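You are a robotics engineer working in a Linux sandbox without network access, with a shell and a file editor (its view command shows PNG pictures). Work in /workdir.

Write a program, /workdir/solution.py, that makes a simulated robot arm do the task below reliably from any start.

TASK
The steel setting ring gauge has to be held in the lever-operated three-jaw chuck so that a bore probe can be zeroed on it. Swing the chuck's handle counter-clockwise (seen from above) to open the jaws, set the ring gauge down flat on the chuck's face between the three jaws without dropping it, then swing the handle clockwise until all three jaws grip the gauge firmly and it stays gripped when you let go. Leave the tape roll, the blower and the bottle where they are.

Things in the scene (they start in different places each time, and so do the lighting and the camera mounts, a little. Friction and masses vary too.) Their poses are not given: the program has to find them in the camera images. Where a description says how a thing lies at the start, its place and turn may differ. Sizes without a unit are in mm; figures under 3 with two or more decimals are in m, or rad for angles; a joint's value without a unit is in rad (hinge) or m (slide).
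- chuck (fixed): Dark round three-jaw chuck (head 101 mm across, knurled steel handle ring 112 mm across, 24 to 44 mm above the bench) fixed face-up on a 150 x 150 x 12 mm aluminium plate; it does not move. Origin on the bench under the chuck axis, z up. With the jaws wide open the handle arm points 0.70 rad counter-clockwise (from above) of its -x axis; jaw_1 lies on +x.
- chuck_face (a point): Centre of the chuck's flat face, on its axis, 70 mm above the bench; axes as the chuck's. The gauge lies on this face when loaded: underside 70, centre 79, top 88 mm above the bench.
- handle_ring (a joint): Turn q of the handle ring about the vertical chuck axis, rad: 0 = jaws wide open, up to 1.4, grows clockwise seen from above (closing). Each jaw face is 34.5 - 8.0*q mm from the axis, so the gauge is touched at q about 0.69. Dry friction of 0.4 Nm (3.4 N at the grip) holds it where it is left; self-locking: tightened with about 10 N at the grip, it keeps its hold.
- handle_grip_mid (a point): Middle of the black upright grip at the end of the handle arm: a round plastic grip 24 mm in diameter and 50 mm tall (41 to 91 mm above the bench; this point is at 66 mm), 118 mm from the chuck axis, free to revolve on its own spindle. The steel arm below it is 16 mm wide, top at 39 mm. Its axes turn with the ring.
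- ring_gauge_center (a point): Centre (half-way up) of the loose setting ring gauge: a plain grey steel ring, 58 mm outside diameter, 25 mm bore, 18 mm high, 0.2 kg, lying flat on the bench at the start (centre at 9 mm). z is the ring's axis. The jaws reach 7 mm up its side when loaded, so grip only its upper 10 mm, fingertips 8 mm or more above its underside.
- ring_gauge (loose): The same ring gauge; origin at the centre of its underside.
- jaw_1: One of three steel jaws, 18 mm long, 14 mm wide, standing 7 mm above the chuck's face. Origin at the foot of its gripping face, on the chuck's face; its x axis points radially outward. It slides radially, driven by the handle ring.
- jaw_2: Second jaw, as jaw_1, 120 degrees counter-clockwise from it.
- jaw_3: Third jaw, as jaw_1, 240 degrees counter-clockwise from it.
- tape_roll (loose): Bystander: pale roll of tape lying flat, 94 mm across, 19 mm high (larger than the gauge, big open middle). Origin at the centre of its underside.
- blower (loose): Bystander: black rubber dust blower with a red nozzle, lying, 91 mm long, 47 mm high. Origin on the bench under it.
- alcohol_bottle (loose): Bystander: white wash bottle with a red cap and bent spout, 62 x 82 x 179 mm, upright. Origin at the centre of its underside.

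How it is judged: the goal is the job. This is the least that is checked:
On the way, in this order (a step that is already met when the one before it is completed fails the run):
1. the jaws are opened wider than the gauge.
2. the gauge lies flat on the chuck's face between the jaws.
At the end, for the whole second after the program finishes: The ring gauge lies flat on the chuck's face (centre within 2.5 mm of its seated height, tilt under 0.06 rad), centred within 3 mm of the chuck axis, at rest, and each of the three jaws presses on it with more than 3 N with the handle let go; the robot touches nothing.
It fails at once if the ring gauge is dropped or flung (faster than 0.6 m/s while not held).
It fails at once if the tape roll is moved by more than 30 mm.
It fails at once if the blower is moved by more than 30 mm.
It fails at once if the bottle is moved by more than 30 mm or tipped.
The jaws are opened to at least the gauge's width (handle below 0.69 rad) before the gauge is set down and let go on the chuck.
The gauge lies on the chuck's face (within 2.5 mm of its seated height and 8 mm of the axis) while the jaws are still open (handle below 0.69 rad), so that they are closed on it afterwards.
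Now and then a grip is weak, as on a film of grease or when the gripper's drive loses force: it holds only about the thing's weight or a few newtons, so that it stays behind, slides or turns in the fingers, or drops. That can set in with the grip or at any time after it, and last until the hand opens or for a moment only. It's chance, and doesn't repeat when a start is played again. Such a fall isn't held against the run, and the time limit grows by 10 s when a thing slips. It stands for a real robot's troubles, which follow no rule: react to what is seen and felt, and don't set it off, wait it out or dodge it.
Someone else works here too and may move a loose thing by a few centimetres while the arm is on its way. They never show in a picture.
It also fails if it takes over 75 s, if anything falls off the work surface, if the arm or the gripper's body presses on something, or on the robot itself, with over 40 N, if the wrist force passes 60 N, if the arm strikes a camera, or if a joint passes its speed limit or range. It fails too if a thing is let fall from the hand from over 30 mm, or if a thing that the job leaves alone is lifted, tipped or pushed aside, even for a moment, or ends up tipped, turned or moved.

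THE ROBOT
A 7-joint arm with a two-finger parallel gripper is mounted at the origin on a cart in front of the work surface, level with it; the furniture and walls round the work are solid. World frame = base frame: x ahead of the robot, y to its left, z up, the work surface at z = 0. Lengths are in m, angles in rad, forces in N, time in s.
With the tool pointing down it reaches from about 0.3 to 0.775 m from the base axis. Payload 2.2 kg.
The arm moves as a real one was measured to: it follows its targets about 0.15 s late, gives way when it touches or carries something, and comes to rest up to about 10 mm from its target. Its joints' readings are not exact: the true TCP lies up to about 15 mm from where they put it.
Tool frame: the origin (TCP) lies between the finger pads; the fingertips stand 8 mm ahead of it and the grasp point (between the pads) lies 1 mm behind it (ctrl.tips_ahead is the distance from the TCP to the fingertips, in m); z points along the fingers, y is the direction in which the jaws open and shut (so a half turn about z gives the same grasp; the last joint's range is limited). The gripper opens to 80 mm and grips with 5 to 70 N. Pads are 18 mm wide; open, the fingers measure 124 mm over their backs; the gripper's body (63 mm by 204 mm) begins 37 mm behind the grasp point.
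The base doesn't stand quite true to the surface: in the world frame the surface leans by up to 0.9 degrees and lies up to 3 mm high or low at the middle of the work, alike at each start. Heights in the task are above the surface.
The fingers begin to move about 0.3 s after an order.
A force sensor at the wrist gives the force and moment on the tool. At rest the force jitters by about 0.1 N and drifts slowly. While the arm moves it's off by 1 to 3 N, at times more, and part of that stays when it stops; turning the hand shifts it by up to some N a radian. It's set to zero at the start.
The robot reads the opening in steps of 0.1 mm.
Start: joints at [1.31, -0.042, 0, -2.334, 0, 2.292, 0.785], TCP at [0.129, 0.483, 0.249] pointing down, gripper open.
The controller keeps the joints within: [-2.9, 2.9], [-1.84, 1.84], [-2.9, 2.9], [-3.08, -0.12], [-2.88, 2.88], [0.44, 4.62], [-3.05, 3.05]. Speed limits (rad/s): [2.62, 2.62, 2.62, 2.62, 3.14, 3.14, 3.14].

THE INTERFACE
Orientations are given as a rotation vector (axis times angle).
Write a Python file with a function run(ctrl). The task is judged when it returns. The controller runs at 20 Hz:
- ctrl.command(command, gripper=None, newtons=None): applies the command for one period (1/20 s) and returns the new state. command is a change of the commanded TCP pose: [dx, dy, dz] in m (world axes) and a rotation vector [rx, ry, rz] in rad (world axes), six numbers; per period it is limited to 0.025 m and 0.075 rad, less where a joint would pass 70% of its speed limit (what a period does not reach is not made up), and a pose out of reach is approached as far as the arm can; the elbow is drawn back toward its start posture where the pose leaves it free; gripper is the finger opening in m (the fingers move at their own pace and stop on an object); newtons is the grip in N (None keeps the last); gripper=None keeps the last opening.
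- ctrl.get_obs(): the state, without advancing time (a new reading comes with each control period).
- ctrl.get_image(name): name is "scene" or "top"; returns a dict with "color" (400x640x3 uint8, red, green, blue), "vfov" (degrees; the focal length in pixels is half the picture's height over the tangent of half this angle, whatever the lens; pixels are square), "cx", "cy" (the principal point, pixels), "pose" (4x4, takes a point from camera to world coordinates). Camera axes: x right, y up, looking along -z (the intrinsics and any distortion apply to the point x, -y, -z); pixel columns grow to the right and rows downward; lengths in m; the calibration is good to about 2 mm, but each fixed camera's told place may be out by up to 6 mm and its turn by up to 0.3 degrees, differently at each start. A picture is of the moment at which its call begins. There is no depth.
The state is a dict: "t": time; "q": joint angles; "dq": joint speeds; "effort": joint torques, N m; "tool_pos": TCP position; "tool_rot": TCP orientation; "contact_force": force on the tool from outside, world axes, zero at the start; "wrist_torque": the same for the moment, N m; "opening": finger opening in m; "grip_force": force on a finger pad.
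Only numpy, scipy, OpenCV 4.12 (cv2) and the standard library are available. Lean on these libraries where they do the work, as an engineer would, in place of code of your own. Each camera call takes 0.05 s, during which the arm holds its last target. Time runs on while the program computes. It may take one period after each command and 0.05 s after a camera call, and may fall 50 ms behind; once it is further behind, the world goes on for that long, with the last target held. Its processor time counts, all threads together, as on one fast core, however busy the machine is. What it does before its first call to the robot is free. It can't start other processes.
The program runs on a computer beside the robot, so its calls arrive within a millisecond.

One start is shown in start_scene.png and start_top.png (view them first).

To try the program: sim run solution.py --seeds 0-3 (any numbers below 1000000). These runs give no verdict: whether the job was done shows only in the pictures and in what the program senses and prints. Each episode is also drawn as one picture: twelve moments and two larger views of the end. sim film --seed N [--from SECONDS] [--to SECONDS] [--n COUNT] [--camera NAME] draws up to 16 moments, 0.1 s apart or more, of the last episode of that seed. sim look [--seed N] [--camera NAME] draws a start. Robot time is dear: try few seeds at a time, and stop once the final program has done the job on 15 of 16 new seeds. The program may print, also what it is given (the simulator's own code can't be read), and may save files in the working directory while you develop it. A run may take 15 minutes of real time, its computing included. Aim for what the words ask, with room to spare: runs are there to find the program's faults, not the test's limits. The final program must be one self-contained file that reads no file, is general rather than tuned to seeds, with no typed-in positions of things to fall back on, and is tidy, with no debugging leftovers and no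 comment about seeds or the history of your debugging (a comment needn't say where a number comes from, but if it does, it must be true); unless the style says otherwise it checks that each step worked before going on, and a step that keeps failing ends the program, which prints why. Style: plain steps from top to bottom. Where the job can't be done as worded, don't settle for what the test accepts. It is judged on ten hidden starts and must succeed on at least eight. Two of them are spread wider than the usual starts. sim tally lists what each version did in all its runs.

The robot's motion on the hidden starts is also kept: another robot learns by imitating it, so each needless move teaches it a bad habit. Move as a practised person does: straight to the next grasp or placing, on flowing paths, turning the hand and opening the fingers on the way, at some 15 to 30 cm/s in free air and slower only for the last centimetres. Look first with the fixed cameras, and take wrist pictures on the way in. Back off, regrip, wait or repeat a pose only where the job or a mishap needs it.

```bash
cd /workdir; ls -la; sim --help; nproc; python3 -c "import sys,scipy,numpy;print(sys.version,scipy.__version__,numpy.__version__)"
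```

View /workdir/start_scene.png

View /workdir/start_top.png

```text
total 768
drwxr-xr-x  3 agent agent   4096 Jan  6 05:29 .
drwxr-xr-x 23 root  root    4096 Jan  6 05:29 ..
drwxr-xr-x  2 agent agent   4096 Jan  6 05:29 pics
-rw-r--r--  1 agent agent 411791 Jan  1  1970 start_scene.png
-rw-r--r--  1 agent agent 358642 Jan  1  1970 start_top.png
usage: sim [-h] {run,look,film,tally} ...

positional arguments:
  {run,look,film,tally}

options:
  -h, --help            show this help message and exit
4
3.13.15 (main, Aug  5 2026, 12:25:43) [GCC 15.3.0] 1.16.1 2.3.5
```

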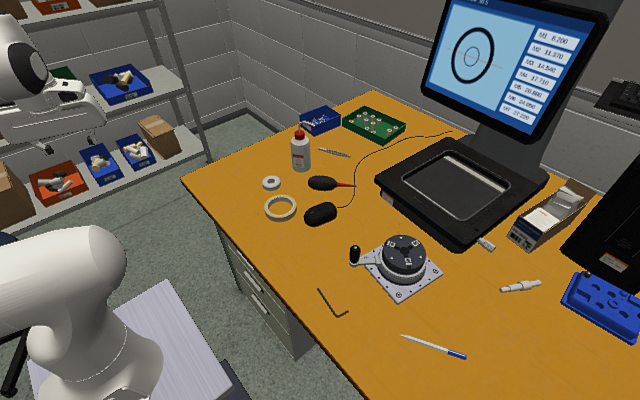

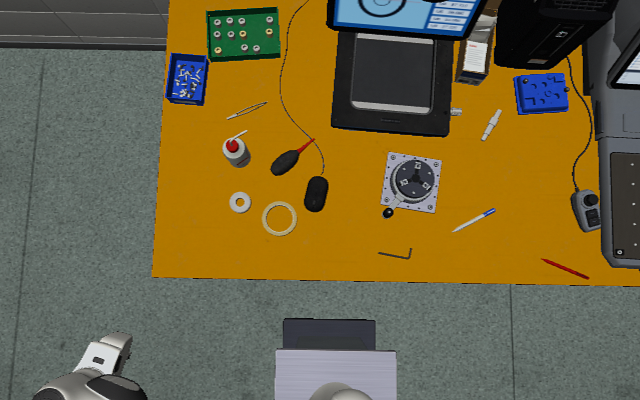

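```bash
cd /workdir; for c in run look film tally; do sim $c --help; done; ls -la pics; sim tally
```

```text
usage: sim run [-h] [--seeds SEEDS] [--film] program

positional arguments:
  program

options:
  -h, --help     show this help message and exit
  --seeds SEEDS
  --film
usage: sim look [-h] [--seed SEED] [--camera CAMERA]

options:
  -h, --help       show this help message and exit
  --seed SEED
  --camera CAMERA
usage: sim film [-h] [--seed SEED] [--from START] [--to STOP] [--n N]
                [--camera CAMERA]

options:
  -h, --help       show this help message and exit
  --seed SEED
  --from START
  --to STOP
  --n N
  --camera CAMERA
usage: sim tally [-h] [program]

positional arguments:
  program

options:
  -h, --help  show this help message and exit
total 8
drwxr-xr-x 2 agent agent 4096 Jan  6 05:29 .
drwxr-xr-x 3 agent agent 4096 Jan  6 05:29 ..
no runs yet
```

```bash
cd /workdir; mkdir -p d; cat > cap.py <<'E'
import numpy as np, pickle, os, time
def run(ctrl):
    o=ctrl.get_obs()
    d={n:ctrl.get_image(n) for n in("scene","top")}
    d['obs']=o
    k=len([f for f in os.listdir('d') if f.startswith('s')])
    pickle.dump(d,open('d/s%d_%d.pk'%(k,os.getpid()),'wb'))
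    print(k,os.getcwd(),o,ctrl.tips_ahead,[a for a in dir(ctrl) if a[0]!='_'])
    for n in("scene","top"): print({a:b for a,b in d[n].items() if a!='color'})
E
time sim run cap.py --seeds 0-1; ls d pics
```

```text
seed 0: ran (1.4 s)
  peaks (forces smoothed over 0.04 s; joint_speed as a share of its limit): {'wrist_N': 0.03, 'joint_speed': 0.0}
  printed:
    1 /workdir {'t': 0.0, 'q': array([ 1.30989092e+00, -4.24217697e-02,  1.17716085e-04, -2.33643720e+00,
           -4.82915946e-08,  2.29235108e+00,  7.85417492e-01]), 'dq': array([-1.35419352e-03, -5.29826099e-04, -1.04854904e-03,  1.82811429e-04,
            7.79412373e-04,  1.44548110e-03,  1.12895661e-05]), 'effort': array([ 8.62113340e-03, -2.68601765e+01, -1.22634576e-02,  2.11733319e+01,
            4.67628736e-01,  2.39666445e+00,  4.85426485e-02]), 'tool_pos': array([0.12870171, 0.48227058, 0.24858508]), 'tool_rot': array([ 2.49063721e+00,  1.91309489e+00, -2.06780566e-03]), 'contact_force': array([0., 0., 0.]), 'wrist_torque': array([-0.00266473, -0.00172365, -0.00400818]), 'grip_force': 0.0, 'opening': 0.08054599999999999} 0.008 ['MotionError', 'command', 'get_image', 'get_obs', 'tips_ahead']
    {'vfov': 63.03169078273003, 'cx': 321.343817213074, 'cy': 201.30810378882887, 'pose': array([[ 0.73698934,  0.48357407, -0.47223176,  0.13939395],
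           [-0.67560114,  0.50611485, -0.53610714, -0.42166114],
           [-0.020244  ,  0.71414556,  0.69970444,  0.67053387],
           [ 0.        ,  0.        ,  0.        ,  1.        ]])}
    {'vfov': 43.0791769981546, 'cx': 316.1677486814617, 'cy': 195.45572862087275, 'pose': array([[ 0.0026154 ,  0.98646515, -0.16395023,  0.35544615],
           [-0.99994562,  0.00423498,  0.00952973,  0.07971633],
           [ 0.01009508,  0.16391639,  0.98642258,  1.36920359],
           [ 0.        ,  0.        ,  0.        ,  1.        ]])}
seed 1: ran (1.4 s)
  peaks (forces smoothed over 0.04 s; joint_speed as a share of its limit): {'wrist_N': 0.03, 'joint_speed': 0.0}
  printed:
    0 /workdir {'t': 0.0, 'q': array([ 1.30990212e+00, -4.24114996e-02,  1.02087820e-04, -2.33644836e+00,
            3.11736752e-06,  2.29238072e+00,  7.85395342e-01]), 'dq': array([-1.15770802e-03, -3.08232859e-05,  1.51498589e-03,  1.34521000e-03,
            9.48076848e-04,  4.25567976e-04,  3.96240469e-04]), 'effort': array([ 9.96588454e-03, -2.68501703e+01, -7.45310017e-03,  2.11852432e+01,
            4.76542154e-01,  2.40050755e+00,  4.83859779e-02]), 'tool_pos': array([0.12870371, 0.48227097, 0.24857775]), 'tool_rot': array([ 2.49062813e+00,  1.91311891e+00, -2.06050612e-03]), 'contact_force': array([0., 0., 0.]), 'wrist_torque': array([ 0.00395531, -0.00904958,  0.00267741]), 'grip_force': 0.0, 'opening': 0.08054599999999999} 0.008 ['MotionError', 'command', 'get_image', 'get_obs', 'tips_ahead']
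    {'vfov': 63.03169078273003, 'cx': 321.343817213074, 'cy': 201.30810378882887, 'pose': array([[ 0.73939095,  0.46542494, -0.48649835,  0.15556776],
           [-0.67327423,  0.51293381, -0.53254176, -0.40325589],
           [ 0.00168324,  0.72130336,  0.69261723,  0.67304102],
           [ 0.        ,  0.        ,  0.        ,  1.        ]])}
    {'vfov': 43.0791769981546, 'cx': 316.1677486814617, 'cy': 195.45572862087275, 'pose': array([[-0.01912398,  0.99001451, -0.13966223,  0.35521773],
           [-0.99974666, -0.01727679,  0.01442668,  0.06899071],
           [ 0.01186971,  0.13990274,  0.9900941 ,  1.36480451],
           [ 0.        ,  0.        ,  0.        ,  1.        ]])}
2 run
d:
s0_886.pk
s1_885.pk

pics:

real	0m4.249s
user	0m0.025s
sys	0m0.004s
```

```bash
cd /workdir; rm d/*; cat > cap.py <<'E'
import numpy as np, pickle, os, time
def run(ctrl):
    d={n:ctrl.get_image(n) for n in("scene","top")}
    k="%d"%os.getpid()
    pickle.dump(d,open('d/s%s.pk'%k,'wb'))
    print(k)
E
sim run cap.py --seeds 0-23 > cap.log; python3 - <<'E'
import re,os,pickle,cv2,numpy as np
t=open('cap.log').read()
for s,k in re.findall(r'seed (\d+):.*?printed:\s+(\d+)',t,re.S): os.rename(f'd/s{k}.pk',f'd/i{s}.pk')
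for n in('top','scene'):
  for h in range(2):
    ims=[pickle.load(open(f'd/i{s}.pk','rb'))[n]['color'][:,:,::-1] for s in range(12*h,12*h+12)]
    ims=[i[40:340,130:610] if n=='top' else i[70:370,140:620] for i in ims]
    cv2.imwrite(f'pics/{n}{h}.png',np.vstack([np.hstack(ims[i*4:i*4+4]) for i in range(3)]))
E
ls d
```

View /workdir/pics/top0.png

View /workdir/pics/top1.png

View /workdir/pics/scene0.png

```text
i0.pk
i1.pk
i10.pk
i11.pk
i12.pk
i13.pk
i14.pk
i15.pk
i16.pk
i17.pk
i18.pk
i19.pk
i2.pk
i20.pk
i21.pk
i22.pk
i23.pk
i3.pk
i4.pk
i5.pk
i6.pk
i7.pk
i8.pk
i9.pk
```

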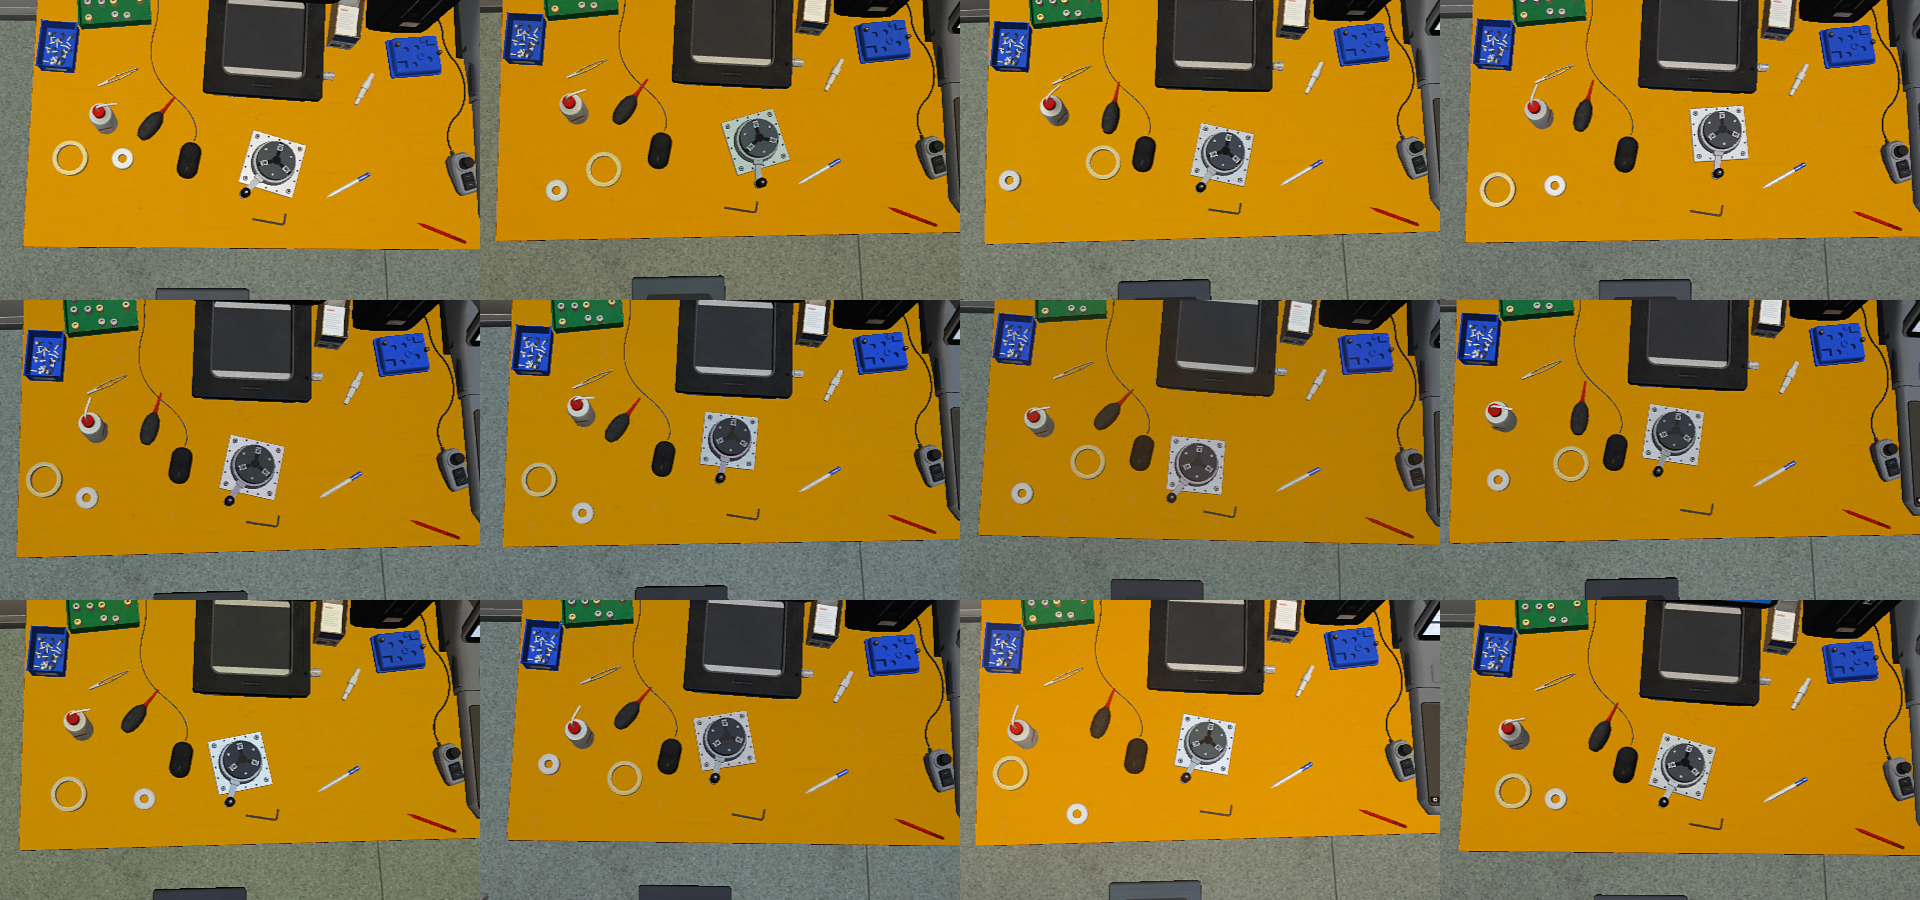

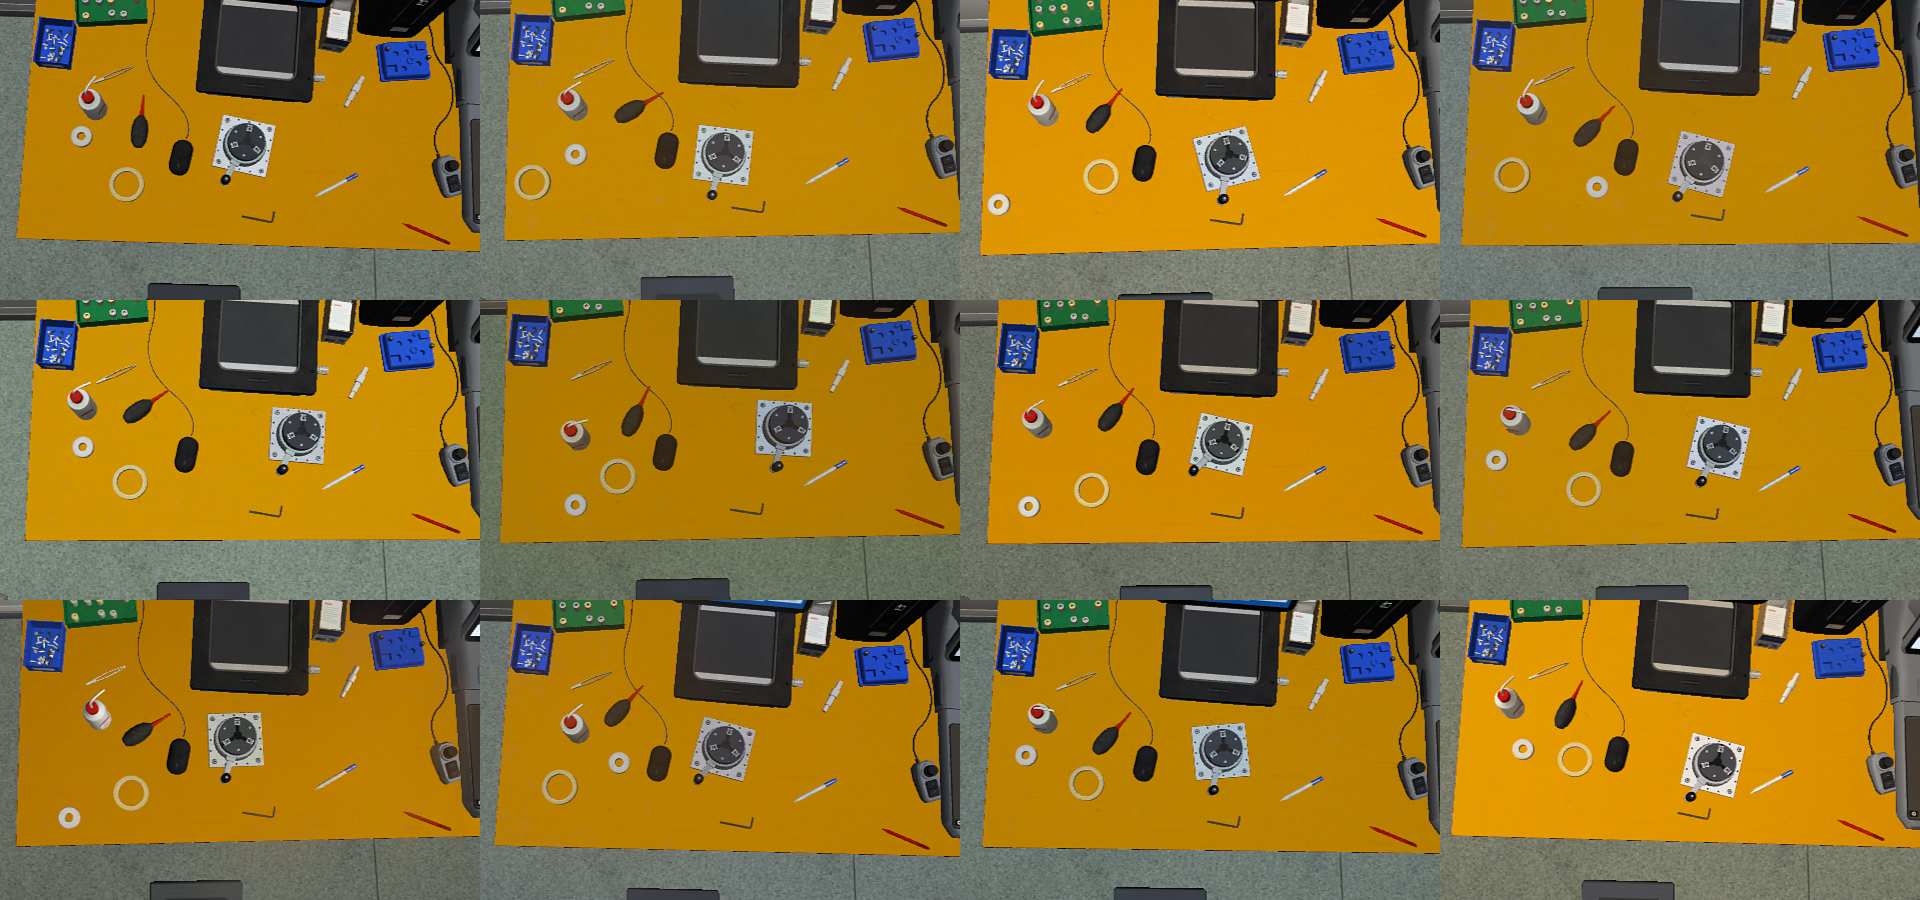

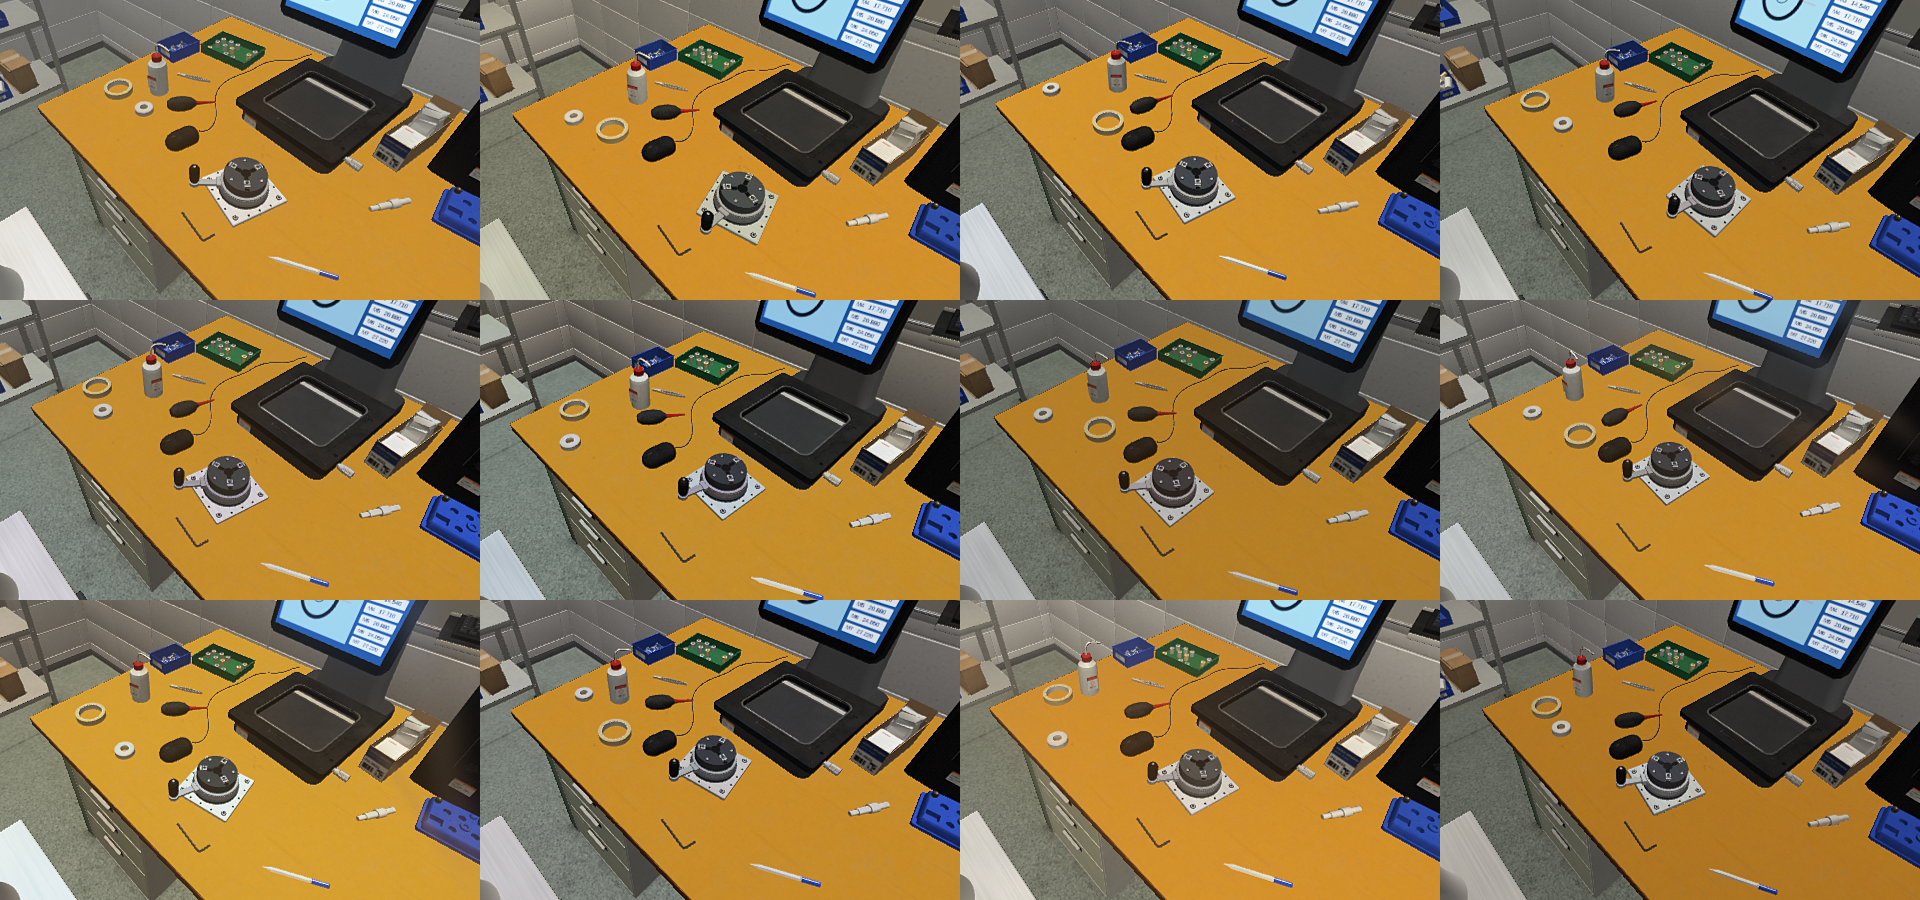

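```bash
cd /workdir; python3 - <<'E'
import pickle,cv2,numpy as np
def L(s,n): return pickle.load(open(f'd/i{s}.pk','rb'))[n]['color'][:,:,::-1]
def c(im,x,y,w=60,k=5): return cv2.resize(im[y-w:y+w,x-w:x+w],None,fx=k,fy=k,interpolation=cv2.INTER_CUBIC)
cv2.imwrite('pics/z.png',np.vstack([np.hstack([c(L(0,'top'),402,205),c(L(6,'top'),366,205),c(L(0,'top'),230,190)]),np.hstack([c(L(0,'scene'),380,255),c(L(1,'scene'),400,275),c(L(0,'scene'),285,170)])]))
E
sim look --seed 0; ls pics
```

View /workdir/pics/z.png

```text
picture: /workdir/pics/look_1.png
look_1.png
scene0.png
scene1.png
top0.png
top1.png
z.png
```

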